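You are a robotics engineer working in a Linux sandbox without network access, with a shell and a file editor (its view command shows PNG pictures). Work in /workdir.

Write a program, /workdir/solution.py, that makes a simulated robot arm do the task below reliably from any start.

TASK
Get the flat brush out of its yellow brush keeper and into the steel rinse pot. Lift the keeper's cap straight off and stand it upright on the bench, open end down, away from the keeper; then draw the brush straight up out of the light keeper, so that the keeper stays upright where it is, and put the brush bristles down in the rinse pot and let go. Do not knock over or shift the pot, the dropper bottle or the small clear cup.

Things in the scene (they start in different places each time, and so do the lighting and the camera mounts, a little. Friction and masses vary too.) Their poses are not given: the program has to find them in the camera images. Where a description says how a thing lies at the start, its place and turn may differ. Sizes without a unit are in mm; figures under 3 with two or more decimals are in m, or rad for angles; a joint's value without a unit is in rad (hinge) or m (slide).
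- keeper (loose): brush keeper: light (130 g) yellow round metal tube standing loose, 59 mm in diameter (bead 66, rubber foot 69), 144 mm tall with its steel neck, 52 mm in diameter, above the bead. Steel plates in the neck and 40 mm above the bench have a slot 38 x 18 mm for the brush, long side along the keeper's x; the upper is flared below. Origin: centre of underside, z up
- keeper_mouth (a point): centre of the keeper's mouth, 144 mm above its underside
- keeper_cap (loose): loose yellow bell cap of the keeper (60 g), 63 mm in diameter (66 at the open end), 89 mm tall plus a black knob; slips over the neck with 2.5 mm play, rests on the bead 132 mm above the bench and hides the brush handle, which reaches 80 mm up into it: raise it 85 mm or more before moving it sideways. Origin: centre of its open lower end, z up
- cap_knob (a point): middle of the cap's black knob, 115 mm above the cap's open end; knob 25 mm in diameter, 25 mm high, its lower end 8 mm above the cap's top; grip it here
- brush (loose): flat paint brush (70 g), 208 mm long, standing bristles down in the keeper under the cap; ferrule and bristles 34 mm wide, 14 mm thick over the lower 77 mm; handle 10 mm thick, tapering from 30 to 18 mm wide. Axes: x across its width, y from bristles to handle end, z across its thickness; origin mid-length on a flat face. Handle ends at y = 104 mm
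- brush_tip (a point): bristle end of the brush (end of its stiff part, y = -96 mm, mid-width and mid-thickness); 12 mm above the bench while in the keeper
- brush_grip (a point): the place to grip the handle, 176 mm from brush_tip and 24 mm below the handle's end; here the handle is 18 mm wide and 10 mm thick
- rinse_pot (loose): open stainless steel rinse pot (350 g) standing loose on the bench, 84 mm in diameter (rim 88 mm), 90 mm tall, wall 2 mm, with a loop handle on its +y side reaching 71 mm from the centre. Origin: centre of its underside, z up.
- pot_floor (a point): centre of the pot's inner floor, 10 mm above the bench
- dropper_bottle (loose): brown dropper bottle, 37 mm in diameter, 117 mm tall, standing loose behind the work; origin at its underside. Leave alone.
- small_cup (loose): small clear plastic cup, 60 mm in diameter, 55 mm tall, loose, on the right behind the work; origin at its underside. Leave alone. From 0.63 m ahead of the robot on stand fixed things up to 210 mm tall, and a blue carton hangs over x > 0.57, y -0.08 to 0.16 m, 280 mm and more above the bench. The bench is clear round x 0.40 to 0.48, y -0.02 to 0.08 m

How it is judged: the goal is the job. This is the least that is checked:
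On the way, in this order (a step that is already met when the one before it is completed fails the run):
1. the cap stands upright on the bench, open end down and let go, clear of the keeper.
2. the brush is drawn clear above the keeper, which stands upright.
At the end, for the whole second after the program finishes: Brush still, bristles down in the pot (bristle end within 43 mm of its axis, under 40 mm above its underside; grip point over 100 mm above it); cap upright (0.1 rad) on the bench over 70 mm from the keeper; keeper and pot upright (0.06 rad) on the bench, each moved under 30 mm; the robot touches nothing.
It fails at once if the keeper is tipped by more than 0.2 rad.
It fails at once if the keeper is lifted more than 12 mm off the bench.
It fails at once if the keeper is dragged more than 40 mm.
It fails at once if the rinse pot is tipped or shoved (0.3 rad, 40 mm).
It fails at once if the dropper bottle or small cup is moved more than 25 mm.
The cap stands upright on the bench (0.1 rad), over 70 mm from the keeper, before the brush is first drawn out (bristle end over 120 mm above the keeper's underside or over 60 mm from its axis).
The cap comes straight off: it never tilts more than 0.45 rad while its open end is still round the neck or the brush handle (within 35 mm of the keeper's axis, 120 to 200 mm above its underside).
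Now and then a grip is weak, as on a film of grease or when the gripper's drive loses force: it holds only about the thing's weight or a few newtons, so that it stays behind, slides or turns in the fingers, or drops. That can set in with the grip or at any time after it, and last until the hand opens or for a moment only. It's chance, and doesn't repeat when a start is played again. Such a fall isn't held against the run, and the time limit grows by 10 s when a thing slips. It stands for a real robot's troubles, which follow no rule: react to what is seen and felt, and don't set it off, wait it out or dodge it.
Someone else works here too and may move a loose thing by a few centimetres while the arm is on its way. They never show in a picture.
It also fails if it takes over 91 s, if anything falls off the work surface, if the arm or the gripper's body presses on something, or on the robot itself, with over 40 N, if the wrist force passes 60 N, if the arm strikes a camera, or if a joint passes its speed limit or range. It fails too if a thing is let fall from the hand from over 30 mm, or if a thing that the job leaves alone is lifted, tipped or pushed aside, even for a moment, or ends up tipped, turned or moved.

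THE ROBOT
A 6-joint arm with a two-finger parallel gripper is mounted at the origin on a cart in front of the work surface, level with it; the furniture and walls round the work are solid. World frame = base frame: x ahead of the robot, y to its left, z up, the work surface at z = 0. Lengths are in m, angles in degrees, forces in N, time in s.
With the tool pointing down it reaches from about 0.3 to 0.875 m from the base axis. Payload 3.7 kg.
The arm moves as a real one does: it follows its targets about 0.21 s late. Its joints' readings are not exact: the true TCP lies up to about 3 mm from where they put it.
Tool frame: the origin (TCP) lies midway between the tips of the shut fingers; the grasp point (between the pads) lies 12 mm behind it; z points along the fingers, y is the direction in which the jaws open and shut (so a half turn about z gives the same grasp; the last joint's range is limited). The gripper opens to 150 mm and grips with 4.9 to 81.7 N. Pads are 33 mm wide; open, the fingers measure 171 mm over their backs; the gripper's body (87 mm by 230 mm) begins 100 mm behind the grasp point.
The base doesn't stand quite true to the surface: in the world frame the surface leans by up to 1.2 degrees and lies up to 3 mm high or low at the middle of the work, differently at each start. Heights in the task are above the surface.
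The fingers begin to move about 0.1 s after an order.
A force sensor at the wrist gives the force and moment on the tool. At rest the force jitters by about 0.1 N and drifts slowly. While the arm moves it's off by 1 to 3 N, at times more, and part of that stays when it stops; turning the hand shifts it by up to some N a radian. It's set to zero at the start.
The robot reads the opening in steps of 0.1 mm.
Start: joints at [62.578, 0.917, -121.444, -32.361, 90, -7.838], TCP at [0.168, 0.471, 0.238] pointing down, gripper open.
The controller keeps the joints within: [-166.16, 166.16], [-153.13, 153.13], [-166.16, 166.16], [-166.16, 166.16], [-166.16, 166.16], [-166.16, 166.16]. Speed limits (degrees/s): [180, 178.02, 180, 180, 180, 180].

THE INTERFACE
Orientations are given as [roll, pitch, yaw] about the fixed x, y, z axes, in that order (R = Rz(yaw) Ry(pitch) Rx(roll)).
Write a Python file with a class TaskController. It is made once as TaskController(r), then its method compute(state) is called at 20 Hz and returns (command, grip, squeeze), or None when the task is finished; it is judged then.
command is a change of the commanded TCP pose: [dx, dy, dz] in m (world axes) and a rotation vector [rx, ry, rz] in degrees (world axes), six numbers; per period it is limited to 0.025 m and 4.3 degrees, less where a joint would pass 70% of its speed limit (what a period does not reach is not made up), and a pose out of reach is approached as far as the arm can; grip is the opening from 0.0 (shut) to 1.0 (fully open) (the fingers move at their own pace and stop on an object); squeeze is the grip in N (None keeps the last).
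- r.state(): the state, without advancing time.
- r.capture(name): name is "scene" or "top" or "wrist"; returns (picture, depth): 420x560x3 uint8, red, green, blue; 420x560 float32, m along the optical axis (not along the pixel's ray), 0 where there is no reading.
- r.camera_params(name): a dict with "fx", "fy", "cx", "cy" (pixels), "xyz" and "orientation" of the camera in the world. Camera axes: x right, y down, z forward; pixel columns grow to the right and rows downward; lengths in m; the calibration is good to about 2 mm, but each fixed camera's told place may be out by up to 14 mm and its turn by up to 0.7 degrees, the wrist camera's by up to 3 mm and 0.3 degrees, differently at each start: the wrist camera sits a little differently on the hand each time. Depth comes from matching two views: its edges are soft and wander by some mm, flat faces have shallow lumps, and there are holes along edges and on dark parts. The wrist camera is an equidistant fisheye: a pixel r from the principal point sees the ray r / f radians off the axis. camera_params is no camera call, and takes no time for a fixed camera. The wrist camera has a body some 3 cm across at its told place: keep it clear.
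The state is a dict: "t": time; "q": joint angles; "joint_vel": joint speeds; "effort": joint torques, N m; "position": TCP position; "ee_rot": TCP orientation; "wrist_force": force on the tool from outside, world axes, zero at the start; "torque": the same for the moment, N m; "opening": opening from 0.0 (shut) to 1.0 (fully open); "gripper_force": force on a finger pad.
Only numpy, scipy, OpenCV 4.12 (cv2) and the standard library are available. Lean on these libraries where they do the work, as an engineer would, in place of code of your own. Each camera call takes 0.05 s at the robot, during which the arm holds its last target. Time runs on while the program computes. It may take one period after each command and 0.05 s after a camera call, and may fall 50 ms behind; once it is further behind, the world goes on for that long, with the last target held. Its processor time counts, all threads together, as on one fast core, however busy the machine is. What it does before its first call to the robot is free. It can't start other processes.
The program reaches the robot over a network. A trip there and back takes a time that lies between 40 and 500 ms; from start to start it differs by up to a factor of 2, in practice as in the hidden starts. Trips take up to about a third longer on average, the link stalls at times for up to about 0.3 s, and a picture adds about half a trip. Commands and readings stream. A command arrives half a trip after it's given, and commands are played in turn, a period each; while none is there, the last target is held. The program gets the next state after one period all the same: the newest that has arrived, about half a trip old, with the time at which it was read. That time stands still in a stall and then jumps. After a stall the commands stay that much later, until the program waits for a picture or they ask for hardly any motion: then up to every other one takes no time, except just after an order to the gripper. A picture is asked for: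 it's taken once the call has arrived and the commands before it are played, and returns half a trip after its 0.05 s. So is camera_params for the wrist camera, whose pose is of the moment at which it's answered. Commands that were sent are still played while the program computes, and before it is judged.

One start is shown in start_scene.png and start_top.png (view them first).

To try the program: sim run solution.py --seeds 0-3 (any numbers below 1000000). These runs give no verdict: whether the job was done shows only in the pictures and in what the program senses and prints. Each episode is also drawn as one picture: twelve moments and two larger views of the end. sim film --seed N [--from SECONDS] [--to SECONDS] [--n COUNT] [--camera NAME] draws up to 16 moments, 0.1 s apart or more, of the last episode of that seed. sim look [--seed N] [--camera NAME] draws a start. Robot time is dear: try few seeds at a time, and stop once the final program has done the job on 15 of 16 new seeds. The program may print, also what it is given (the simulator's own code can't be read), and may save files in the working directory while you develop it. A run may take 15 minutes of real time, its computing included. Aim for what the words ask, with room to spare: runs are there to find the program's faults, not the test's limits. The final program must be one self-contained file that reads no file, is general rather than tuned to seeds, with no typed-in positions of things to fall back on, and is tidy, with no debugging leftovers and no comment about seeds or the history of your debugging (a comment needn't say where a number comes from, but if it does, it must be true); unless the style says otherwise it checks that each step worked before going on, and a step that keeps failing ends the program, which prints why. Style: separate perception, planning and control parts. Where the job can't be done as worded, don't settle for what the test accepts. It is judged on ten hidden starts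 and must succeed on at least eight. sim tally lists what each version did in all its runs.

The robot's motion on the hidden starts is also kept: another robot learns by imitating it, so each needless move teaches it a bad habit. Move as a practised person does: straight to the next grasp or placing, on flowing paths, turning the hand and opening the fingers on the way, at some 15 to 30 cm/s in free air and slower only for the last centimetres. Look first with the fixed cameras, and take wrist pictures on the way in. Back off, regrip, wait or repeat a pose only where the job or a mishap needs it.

View /workdir/start_scene.png

View /workdir/start_top.png

```bash
cd /workdir; ls -la; sim --help; sim run --help; sim look --help; sim film --help; python3 -c "import sys,scipy,numpy;print(sys.version,scipy.__version__,numpy.__version__)"; nproc; python3 -c "import matplotlib"
```

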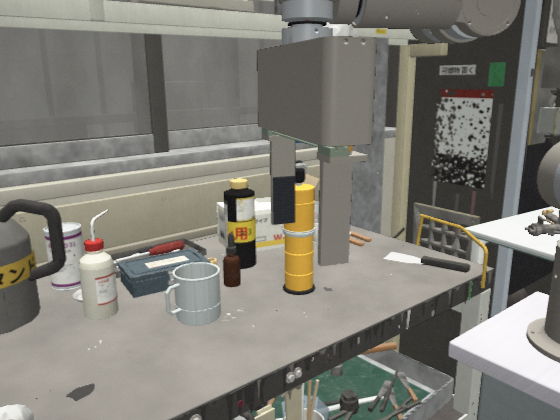

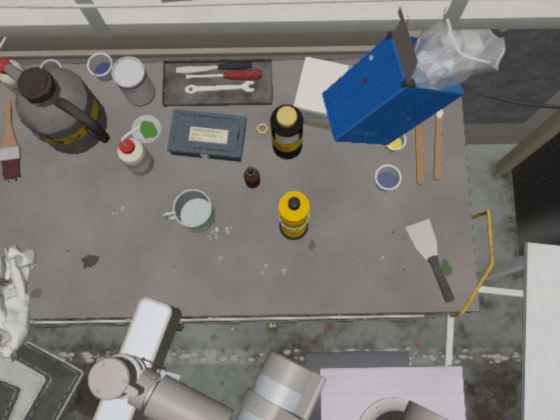

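```text
total 708
drwxr-xr-x  3 agent agent   4096 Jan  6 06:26 .
drwxr-xr-x 23 root  root    4096 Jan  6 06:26 ..
drwxr-xr-x  2 agent agent   4096 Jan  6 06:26 pics
-rw-r--r--  1 agent agent 356558 Jan  1  1970 start_scene.png
-rw-r--r--  1 agent agent 351795 Jan  1  1970 start_top.png
usage: sim [-h] {run,look,film,tally} ...

positional arguments:
  {run,look,film,tally}

options:
  -h, --help            show this help message and exit
usage: sim run [-h] [--seeds SEEDS] [--film] program

positional arguments:
  program

options:
  -h, --help     show this help message and exit
  --seeds SEEDS
  --film
usage: sim look [-h] [--seed SEED] [--camera CAMERA]

options:
  -h, --help       show this help message and exit
  --seed SEED
  --camera CAMERA
usage: sim film [-h] [--seed SEED] [--from START] [--to STOP] [--n N]
                [--camera CAMERA]

options:
  -h, --help       show this help message and exit
  --seed SEED
  --from START
  --to STOP
  --n N
  --camera CAMERA
3.13.15 (main, Aug  5 2026, 12:25:43) [GCC 15.3.0] 1.16.1 2.3.5
4
Traceback (most recent call last):
  File "<string>", line 1, in <module>
    import matplotlib
ModuleNotFoundError: No module named 'matplotlib'
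```

```bash
cd /workdir; mkdir -p dev; cat > dev/probe.py <<'E'
import numpy as np, pickle, time, os
class TaskController:
    def __init__(s, r):
        s.r=r
        d={}
        print(r.state())
        for n in ("top","scene","wrist"):
            p=r.camera_params(n); t0=r.state()['t']
            d[n]=r.capture(n)+(p,)
            print(n,p,t0,r.state()['t'])
        d['state']=r.state()
        k=0
        while os.path.exists(f'/workdir/dev/p{k}.pkl'):k+=1
        pickle.dump(d,open(f'/workdir/dev/p{k}.pkl','wb'))
    def compute(s,st):
        return None
E
sim run dev/probe.py --seeds 0-5; ls dev pics; sim tally
```

```text
seed 0: ran (2.04 s)
  peaks (forces smoothed over 0.04 s; joint_speed as a share of its limit): {'wrist_N': 0.02, 'joint_speed': 0.0}
  printed:
    {'t': 0.0, 'q': array([  62.57773728,    0.93964284, -121.49233384,  -32.33047119,
             90.00034462,   -7.84008222]), 'joint_vel': array([ 0.09011024, -0.05087719, -0.20743367, -0.07044706, -0.14836466,
            0.00980154]), 'effort': array([-4.11212619e-02, -1.74362557e+01,  1.67175784e+01, -4.75939269e+00,
           -8.61923267e-03,  4.27602978e-03]), 'position': array([0.16731676, 0.47059086, 0.23777501]), 'ee_rot': array([-1.79985812e+02,  1.00509670e-01,  7.04178316e+01]), 'wrist_force': array([0., 0., 0.]), 'torque': array([-7.53359008e-05, -1.06000019e-03,  6.41205140e-04]), 'gripper_force': 0.0, 'opening': 0.9999200000000001}
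    top {'fx': 617.0861644066653, 'fy': 617.0861644066653, 'cx': 290.71402293592615, 'cy': 197.7512038257698, 'xyz': array([0.24380552, 0.23694941, 1.44940492]), 'orientation': array([-167.6818078 ,    0.60773184,  -90.5629576 ])} 0.0 0.1583
    scene {'fx': 494.48656205083137, 'fy': 494.48656205083137, 'cx': 279.17771637758926, 'cy': 208.66765629856573, 'xyz': array([-0.254081  ,  0.83745146,  0.43163402]), 'orientation': array([-105.87863318,    2.07226185, -130.91172957])} 0.1583 0.3833
    wrist {'fx': 352.22978705946997, 'fy': 352.22978705946997, 'cx': 271.64120601122363, 'cy': 209.7376114803388, 'xyz': array([0.17065884, 0.54867662, 0.44386189]), 'orientation': array([ 1.66692819e+02, -1.87120827e-02, -1.96288183e+01])} 0.4917 0.6833
seed 1: ran (1.92 s)
  peaks (forces smoothed over 0.04 s; joint_speed as a share of its limit): {'wrist_N': 0.03, 'joint_speed': 0.0}
  printed:
    {'t': 0.0, 'q': array([  62.57897948,    0.94001463, -121.44544115,  -32.33097007,
             90.00084585,   -7.83759136]), 'joint_vel': array([-0.05165236,  0.030361  , -0.12768812,  0.00931806,  0.19239134,
            0.13805316]), 'effort': array([-2.84346579e-01, -1.70373200e+01,  1.83397053e+01, -4.78736734e+00,
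           -9.07874067e-03,  9.80921576e-03]), 'position': array([0.16747586, 0.47092605, 0.23817316]), 'ee_rot': array([-1.79991732e+02,  5.38613956e-02,  7.04165743e+01]), 'wrist_force': array([0., 0., 0.]), 'torque': array([0.01228601, 0.0081902 , 0.0046295 ]), 'gripper_force': 0.0, 'opening': 0.9999200000000001}
    top {'fx': 617.0861644066653, 'fy': 617.0861644066653, 'cx': 290.71402293592615, 'cy': 197.7512038257698, 'xyz': array([0.25699404, 0.24698648, 1.43994216]), 'orientation': array([-1.69964058e+02,  3.85946743e-02, -9.10717588e+01])} 0.0 0.1333
    scene {'fx': 494.48656205083137, 'fy': 494.48656205083137, 'cx': 279.17771637758926, 'cy': 208.66765629856573, 'xyz': array([-0.22760166,  0.86340011,  0.42841771]), 'orientation': array([-106.1426715 ,   -0.16848621, -128.71714488])} 0.1333 0.3167
    wrist {'fx': 352.22978705946997, 'fy': 352.22978705946997, 'cx': 271.64120601122363, 'cy': 209.7376114803388, 'xyz': array([0.17075091, 0.54886547, 0.44434661]), 'orientation': array([ 1.66741946e+02, -2.52044948e-02, -1.96285364e+01])} 0.4 0.5833
seed 2: ran (1.96 s)
  peaks (forces smoothed over 0.04 s; joint_speed as a share of its limit): {'wrist_N': 0.02, 'joint_speed': 0.0}
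  printed:
    {'t': 0.0, 'q': array([  62.57985261,    0.9266209 , -121.49294287,  -32.33054787,
             89.99952482,   -7.8368544 ]), 'joint_vel': array([-0.05193811, -0.19811833,  0.06705834,  0.12179865,  0.08686954,
           -0.14634098]), 'effort': array([ 1.77044033e-02, -2.12890008e+01,  1.66812961e+01, -4.75452515e+00,
           -4.58914527e-03, -7.54657869e-03]), 'position': array([0.16730471, 0.47059869, 0.23788256]), 'ee_rot': array([-1.79988333e+02,  8.82493170e-02,  7.04167164e+01]), 'wrist_force': array([0., 0., 0.]), 'torque': array([-0.0001886 ,  0.00178489,  0.00134597]), 'gripper_force': 0.0, 'opening': 0.9999200000000001}
    top {'fx': 617.0861644066653, 'fy': 617.0861644066653, 'cx': 290.71402293592615, 'cy': 197.7512038257698, 'xyz': array([0.22128903, 0.21362694, 1.47174297]), 'orientation': array([-167.5578437 ,    1.37991889,  -91.47794238])} 0.0 0.1417
    scene {'fx': 494.48656205083137, 'fy': 494.48656205083137, 'cx': 279.17771637758926, 'cy': 208.66765629856573, 'xyz': array([-0.26295677,  0.8424657 ,  0.42777557]), 'orientation': array([-106.27248347,    0.89048957, -129.48924699])} 0.1417 0.3167
    wrist {'fx': 352.22978705946997, 'fy': 352.22978705946997, 'cx': 271.64120601122363, 'cy': 209.7376114803388, 'xyz': array([0.17062295, 0.54861593, 0.44409647]), 'orientation': array([ 1.66716563e+02, -2.20242734e-02, -1.96289083e+01])} 0.4167 0.6083
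seed 3: ran (2.14 s)
  peaks (forces smoothed over 0.04 s; joint_speed as a share of its limit): {'wrist_N': 0.02, 'joint_speed': 0.0}
  printed:
    {'t': 0.0, 'q': array([  62.57854127,    0.94049684, -121.49388149,  -32.33073782,
             90.00129118,   -7.8381042 ]), 'joint_vel': array([-0.08263961,  0.08897931,  0.01824908,  0.06681025, -0.02713538,
           -0.08638483]), 'effort': array([ 3.28509128e-01, -1.75773251e+01,  1.66727835e+01, -4.74005174e+00,
            2.59348085e-02, -1.20230453e-03]), 'position': array([0.16730082, 0.47058512, 0.23775545]), 'ee_rot': array([-1.79984587e+02,  1.02496150e-01,  7.04166581e+01]), 'wrist_force': array([0., 0., 0.]), 'torque': array([-0.00967209,  0.00151492,  0.00737328]), 'gripper_force': 0.0, 'opening': 0.9999200000000001}
    top {'fx': 617.0861644066653, 'fy': 617.0861644066653, 'cx': 290.71402293592615, 'cy': 197.7512038257698, 'xyz': array([0.2117474 , 0.22571068, 1.45868828]), 'orientation': array([-1.67491654e+02, -3.95229429e-03, -8.89100316e+01])} 0.0 0.1667
    scene {'fx': 494.48656205083137, 'fy': 494.48656205083137, 'cx': 279.17771637758926, 'cy': 208.66765629856573, 'xyz': array([-0.25763669,  0.85942813,  0.41352103]), 'orientation': array([-104.21513347,   -0.42683785, -128.45387716])} 0.1667 0.4083
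    wrist {'fx': 352.22978705946997, 'fy': 352.22978705946997, 'cx': 271.64120601122363, 'cy': 209.7376114803388, 'xyz': array([0.17066341, 0.54867672, 0.44386113]), 'orientation': array([ 1.66692794e+02, -1.92826903e-02, -1.96292994e+01])} 0.5333 0.7833
seed 4: ran (1.89 s)
  peaks (forces smoothed over 0.04 s; joint_speed as a share of its limit): {'wrist_N': 0.02, 'joint_speed': 0.0}
  printed:
    {'t': 0.0, 'q': array([  62.57906891,    0.92937053, -121.49371556,  -32.32973366,
             90.00088272,   -7.83815119]), 'joint_vel': array([-0.00866153, -0.09957642, -0.03359933, -0.0557144 , -0.07254108,
            0.01827877]), 'effort': array([-1.94943431e-01, -2.08449967e+01,  1.68797022e+01, -4.78221719e+00,
           -2.18437099e-02, -5.86489543e-03]), 'position': array([0.16729989, 0.47058895, 0.23784922]), 'ee_rot': array([-1.79986395e+02,  9.23598820e-02,  7.04172303e+01]), 'wrist_force': array([0., 0., 0.]), 'torque': array([ 0.00171575, -0.00320903,  0.01501668]), 'gripper_force': 0.0, 'opening': 0.9999200000000001}
    top {'fx': 617.0861644066653, 'fy': 617.0861644066653, 'cx': 290.71402293592615, 'cy': 197.7512038257698, 'xyz': array([0.2535223 , 0.24849813, 1.43477869]), 'orientation': array([-168.14115886,    0.23067457,  -94.33864185])} 0.0 0.1417
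    scene {'fx': 494.48656205083137, 'fy': 494.48656205083137, 'cx': 279.17771637758926, 'cy': 208.66765629856573, 'xyz': array([-0.23888278,  0.87247531,  0.45508384]), 'orientation': array([-106.94155658,   -1.23318539, -129.66860292])} 0.1417 0.3083
    wrist {'fx': 352.22978705946997, 'fy': 352.22978705946997, 'cx': 271.64120601122363, 'cy': 209.7376114803388, 'xyz': array([0.17062126, 0.54861252, 0.44409385]), 'orientation': array([ 1.66716090e+02, -2.18044119e-02, -1.96286356e+01])} 0.3917 0.5583
seed 5: ran (1.91 s)
  peaks (forces smoothed over 0.04 s; joint_speed as a share of its limit): {'wrist_N': 0.02, 'joint_speed': 0.0}
  printed:
    {'t': 0.0, 'q': array([  62.5791241 ,    0.92547345, -121.49341498,  -32.33205962,
             90.00105143,   -7.83934781]), 'joint_vel': array([ 0.04805391,  0.05099168, -0.12968072, -0.14187699,  0.05032241,
            0.00177856]), 'effort': array([-6.25447547e-02, -2.13411625e+01,  1.66567318e+01, -4.74285017e+00,
           -2.39181426e-02,  4.98738491e-03]), 'position': array([0.16730614, 0.4706038 , 0.23789404]), 'ee_rot': array([-1.79987115e+02,  8.58739362e-02,  7.04184808e+01]), 'wrist_force': array([0., 0., 0.]), 'torque': array([-0.01445192, -0.0050829 , -0.00123295]), 'gripper_force': 0.0, 'opening': 0.9999200000000001}
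    top {'fx': 617.0861644066653, 'fy': 617.0861644066653, 'cx': 290.71402293592615, 'cy': 197.7512038257698, 'xyz': array([0.21315493, 0.21643771, 1.46162155]), 'orientation': array([-167.12303392,    1.19446055,  -92.39263808])} 0.0 0.1417
    scene {'fx': 494.48656205083137, 'fy': 494.48656205083137, 'cx': 279.17771637758926, 'cy': 208.66765629856573, 'xyz': array([-0.24524502,  0.8679858 ,  0.43146905]), 'orientation': array([-104.15435992,    1.14089858, -128.64495448])} 0.1417 0.3083
    wrist {'fx': 352.22978705946997, 'fy': 352.22978705946997, 'cx': 271.64120601122363, 'cy': 209.7376114803388, 'xyz': array([0.17062308, 0.54861608, 0.44409733]), 'orientation': array([ 1.66716593e+02, -2.18900348e-02, -1.96288110e+01])} 0.3917 0.5667
6 run
dev:
p0.pkl
p1.pkl
p2.pkl
p3.pkl
p4.pkl
p5.pkl
probe.py

pics:
version 1, dev/probe.py: 6 runs, on seeds 0-5; peak wrist force 0 N, highest fall 0 mm, largest shift of a thing to be left alone 0 mm
The program as it stands hasn't run.
```

```bash
cd /workdir; cat > dev/v.py <<'E'
import pickle,cv2,numpy as np
D=[pickle.load(open(f'dev/p{k}.pkl','rb')) for k in range(6)]
def dv(d,a,b):
    x=cv2.applyColorMap(np.uint8(np.clip((d-a)/(b-a),0,1)*255),cv2.COLORMAP_TURBO);x[d==0]=0;return x
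for n in('top','scene'):
    im=[d[n][0][...,::-1] for d in D]
    cv2.imwrite(f'dev/{n}.png',np.vstack([np.hstack(im[:3]),np.hstack(im[3:])]))
d=D[0]
cv2.imwrite('dev/d.png',np.vstack([np.hstack([d[n][0][...,::-1] for n in('top','scene','wrist')]),np.hstack([dv(d['top'][1],1.1,1.6),dv(d['scene'][1],.4,1.6),dv(d['wrist'][1],.05,.8)])]))
E
python3 dev/v.py
```

View /workdir/dev/top.png

View /workdir/dev/scene.png

View /workdir/dev/d.png

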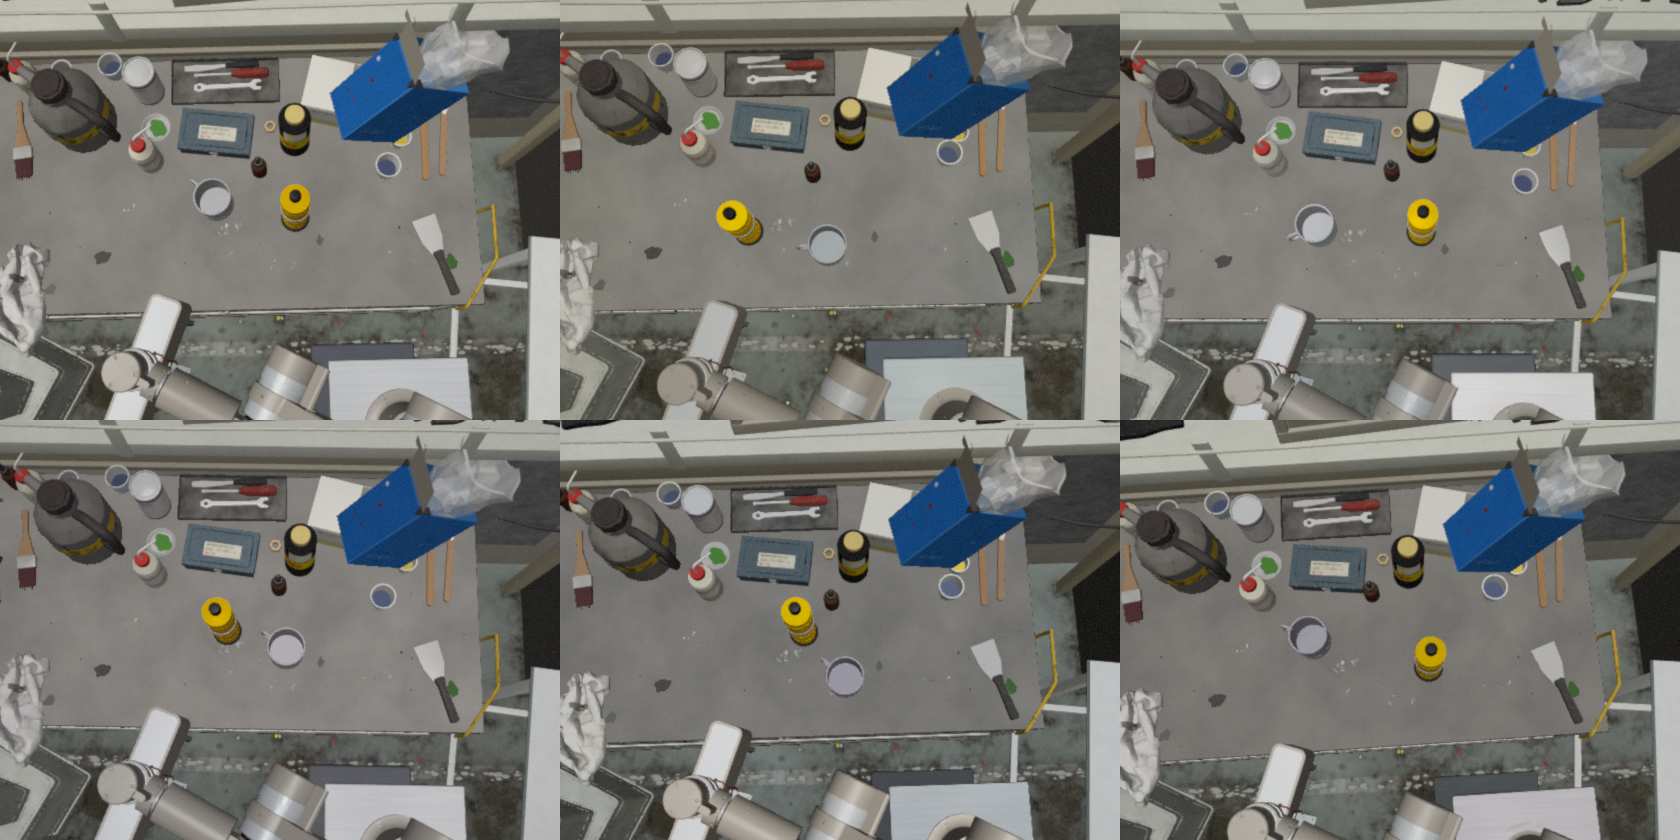

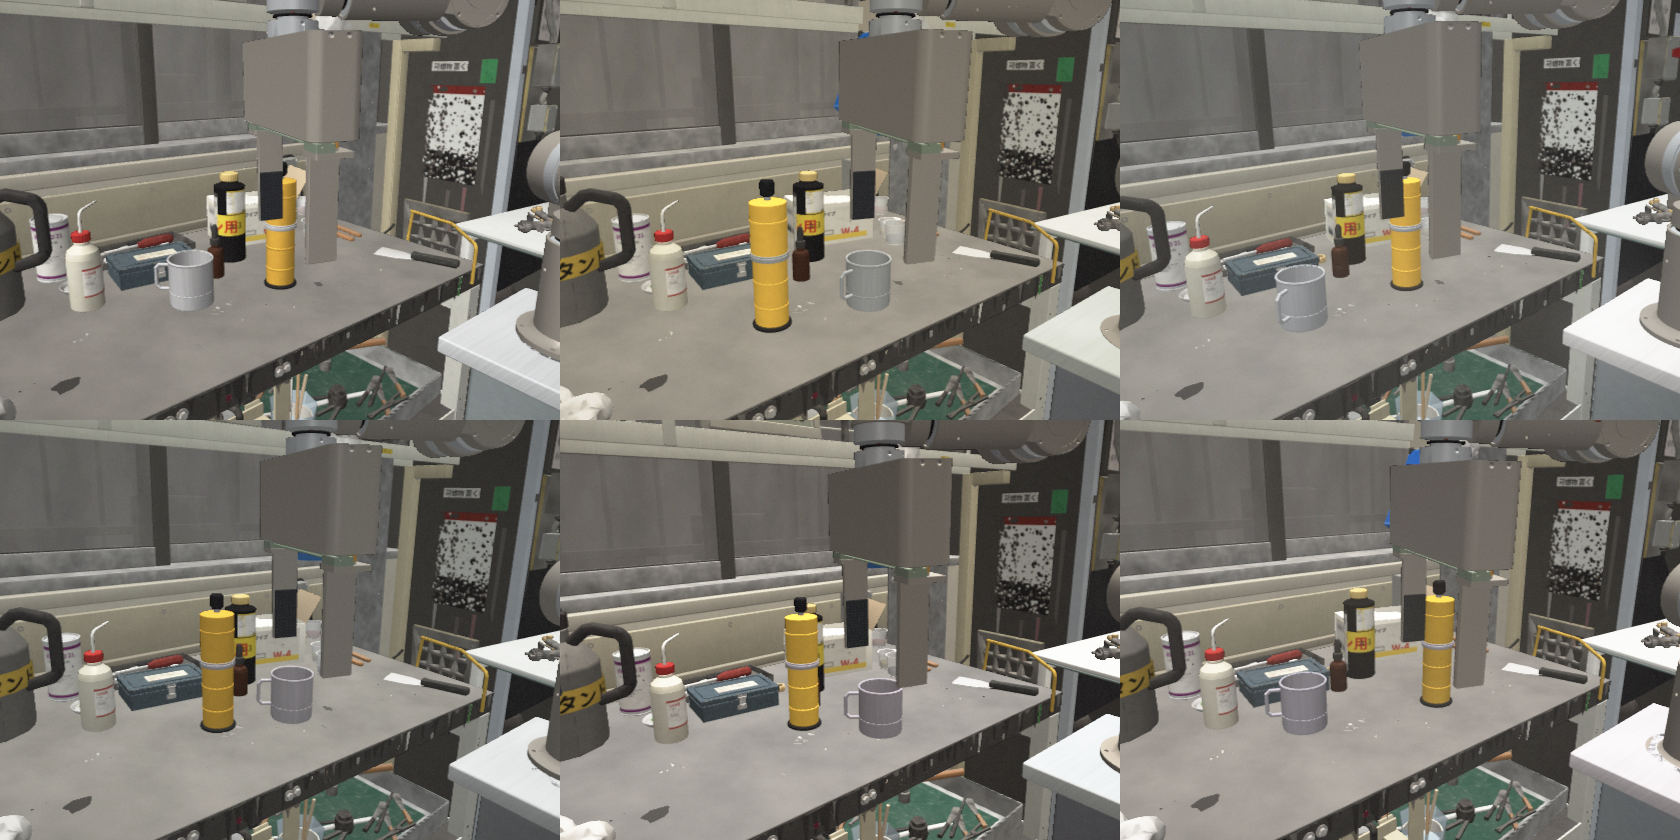

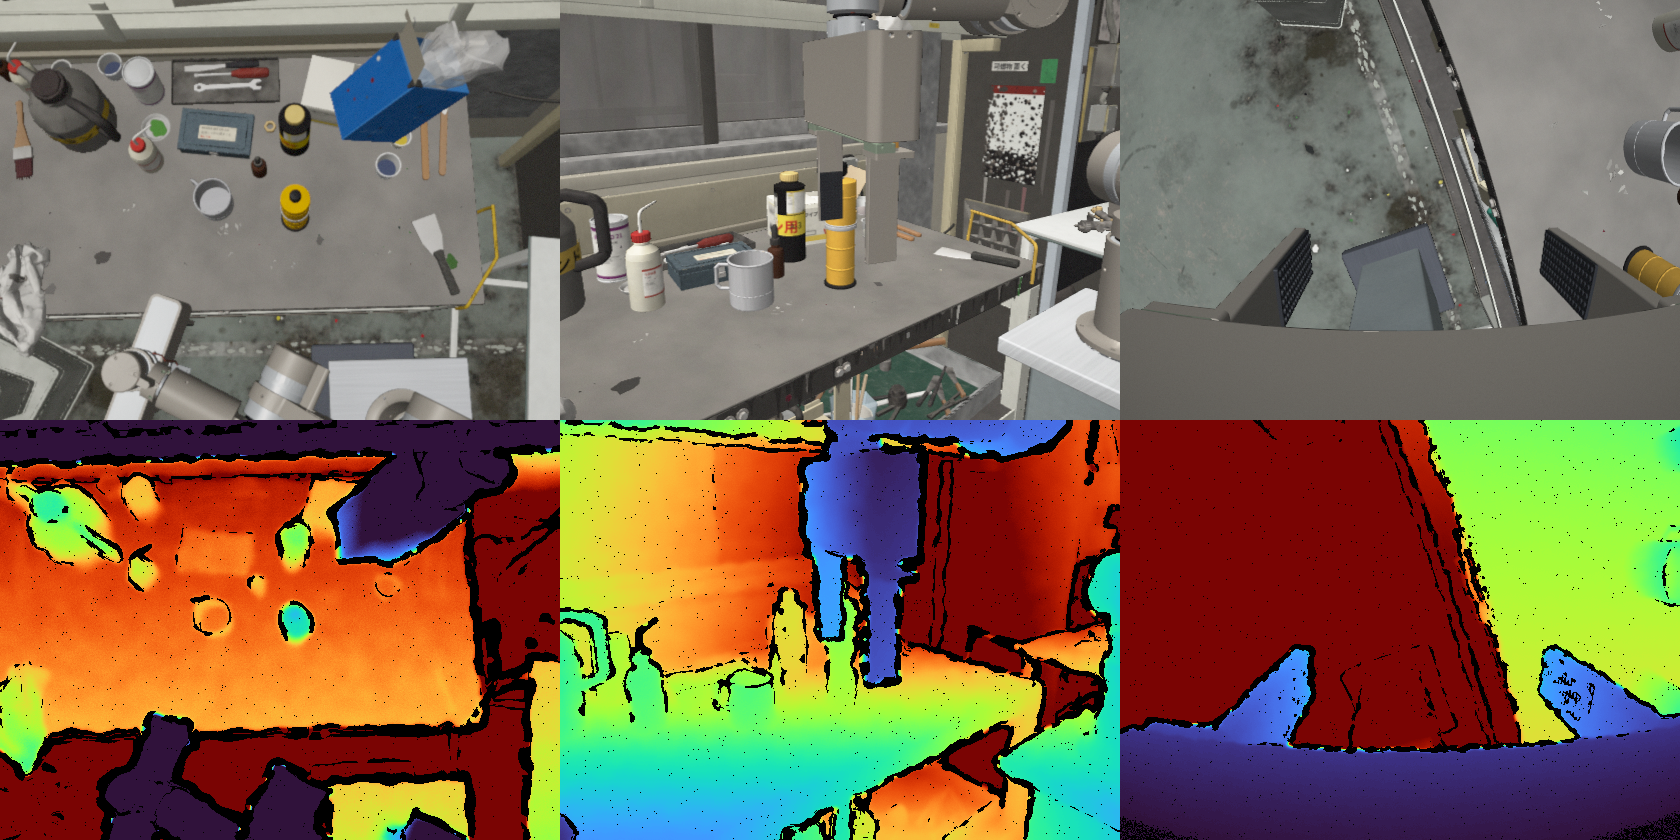

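```bash
cd /workdir; cat > dev/g.py <<'E'
import pickle,cv2,numpy as np
from scipy.spatial.transform import Rotation as Ro
def R(e): return Ro.from_euler('xyz',e,degrees=True).as_matrix()
def cloud(c,fish=False):
    im,d,p=c
    u,v=np.meshgrid(np.arange(560),np.arange(420))
    x=(u-p['cx'])/p['fx'];y=(v-p['cy'])/p['fy']
    if fish:
        r=np.hypot(x,y)+1e-9;k=np.tan(r)/r;x=x*k;y=y*k
    return np.dstack([x*d,y*d,d])@R(p['orientation']).T+p['xyz']
def dv(d,a,b):
    x=cv2.applyColorMap(np.uint8(np.clip((d-a)/(b-a),0,1)*255),cv2.COLORMAP_TURBO);x[d==0]=0;return x
E
cat > dev/v.py <<'E'
from g import *
D=[pickle.load(open(f'p{k}.pkl','rb')) for k in range(6)]
rows=[]
for d in D:
    o=[]
    for n in('top','scene'):
        P=cloud(d[n]);ok=d[n][1]>0
        Q=P[ok];C=d[n][0][ok]
        m=(Q[:,0]>.2)&(Q[:,0]<.8)&(Q[:,1]>-.2)&(Q[:,1]<.7)&(Q[:,2]<.5)&(Q[:,2]>-.05)
        Q=Q[m];C=C[m];i=np.argsort(Q[:,2]);Q=Q[i];C=C[i]
        H=np.zeros((200,300));H[((.8-Q[:,0])/.003).astype(int),((.7-Q[:,1])/.003).astype(int)]=Q[:,2]+.03
        o.append(dv(H,0,.3))
        if n=='top':
            h=cv2.cvtColor(C[None],cv2.COLOR_RGB2HSV)[0]
            y=(h[:,0]>15)&(h[:,0]<35)&(h[:,1]>170)&(Q[:,2]>.19)&(Q[:,0]<.6)
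            print(np.median(Q[y],0),y.sum())
    rows.append(np.vstack(o))
    s=d['state'];p=d['wrist'][2];Rt=R(s['ee_rot'])
    print(Rt.T@(p['xyz']-s['position']),Ro.from_matrix(Rt.T@R(p['orientation'])).as_euler('xyz',degrees=True))
cv2.imwrite('d.png',cv2.resize(np.vstack([np.hstack(rows[:3]),np.hstack(rows[3:])]),None,fx=1.7,fy=1.7,interpolation=0))
cv2.imwrite('w.png',cv2.resize(np.vstack([d['wrist'][0][215:340,130:500,::-1] for d in D[:4]]),None,fx=3,fy=3,interpolation=0))
E
cd dev; python3 v.py
```

View /workdir/dev/d.png

View /workdir/dev/w.png

```text
[0.48490721 0.22654423 0.23120603] 563
[ 0.07433128 -0.02307304 -0.20622261] [-1.32053820e+01  3.19559679e-02  9.00451477e+01]
[0.43522399 0.47714313 0.21932531] 534
[ 0.07433692 -0.02306109 -0.20623906] [-1.32038109e+01  3.26198940e-02  9.00465316e+01]
[0.46529827 0.22712975 0.22481338] 478
[ 0.07433655 -0.02306782 -0.20623325] [-1.32044852e+01  3.40491977e-02  9.00458963e+01]
[0.48354618 0.37922152 0.22329007] 471
[ 0.07433608 -0.0230773  -0.20622201] [-1.32059480e+01  3.30495624e-02  9.00451822e+01]
[0.50694936 0.33994573 0.22051072] 428
[ 0.07432705 -0.02306621 -0.20622567] [-1.32060556e+01  3.30706383e-02  9.00454308e+01]
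[0.42988632 0.20634181 0.21104667] 405
[ 0.07433145 -0.02305295 -0.20621265] [-1.32068516e+01  3.29007919e-02  9.00466289e+01]
```

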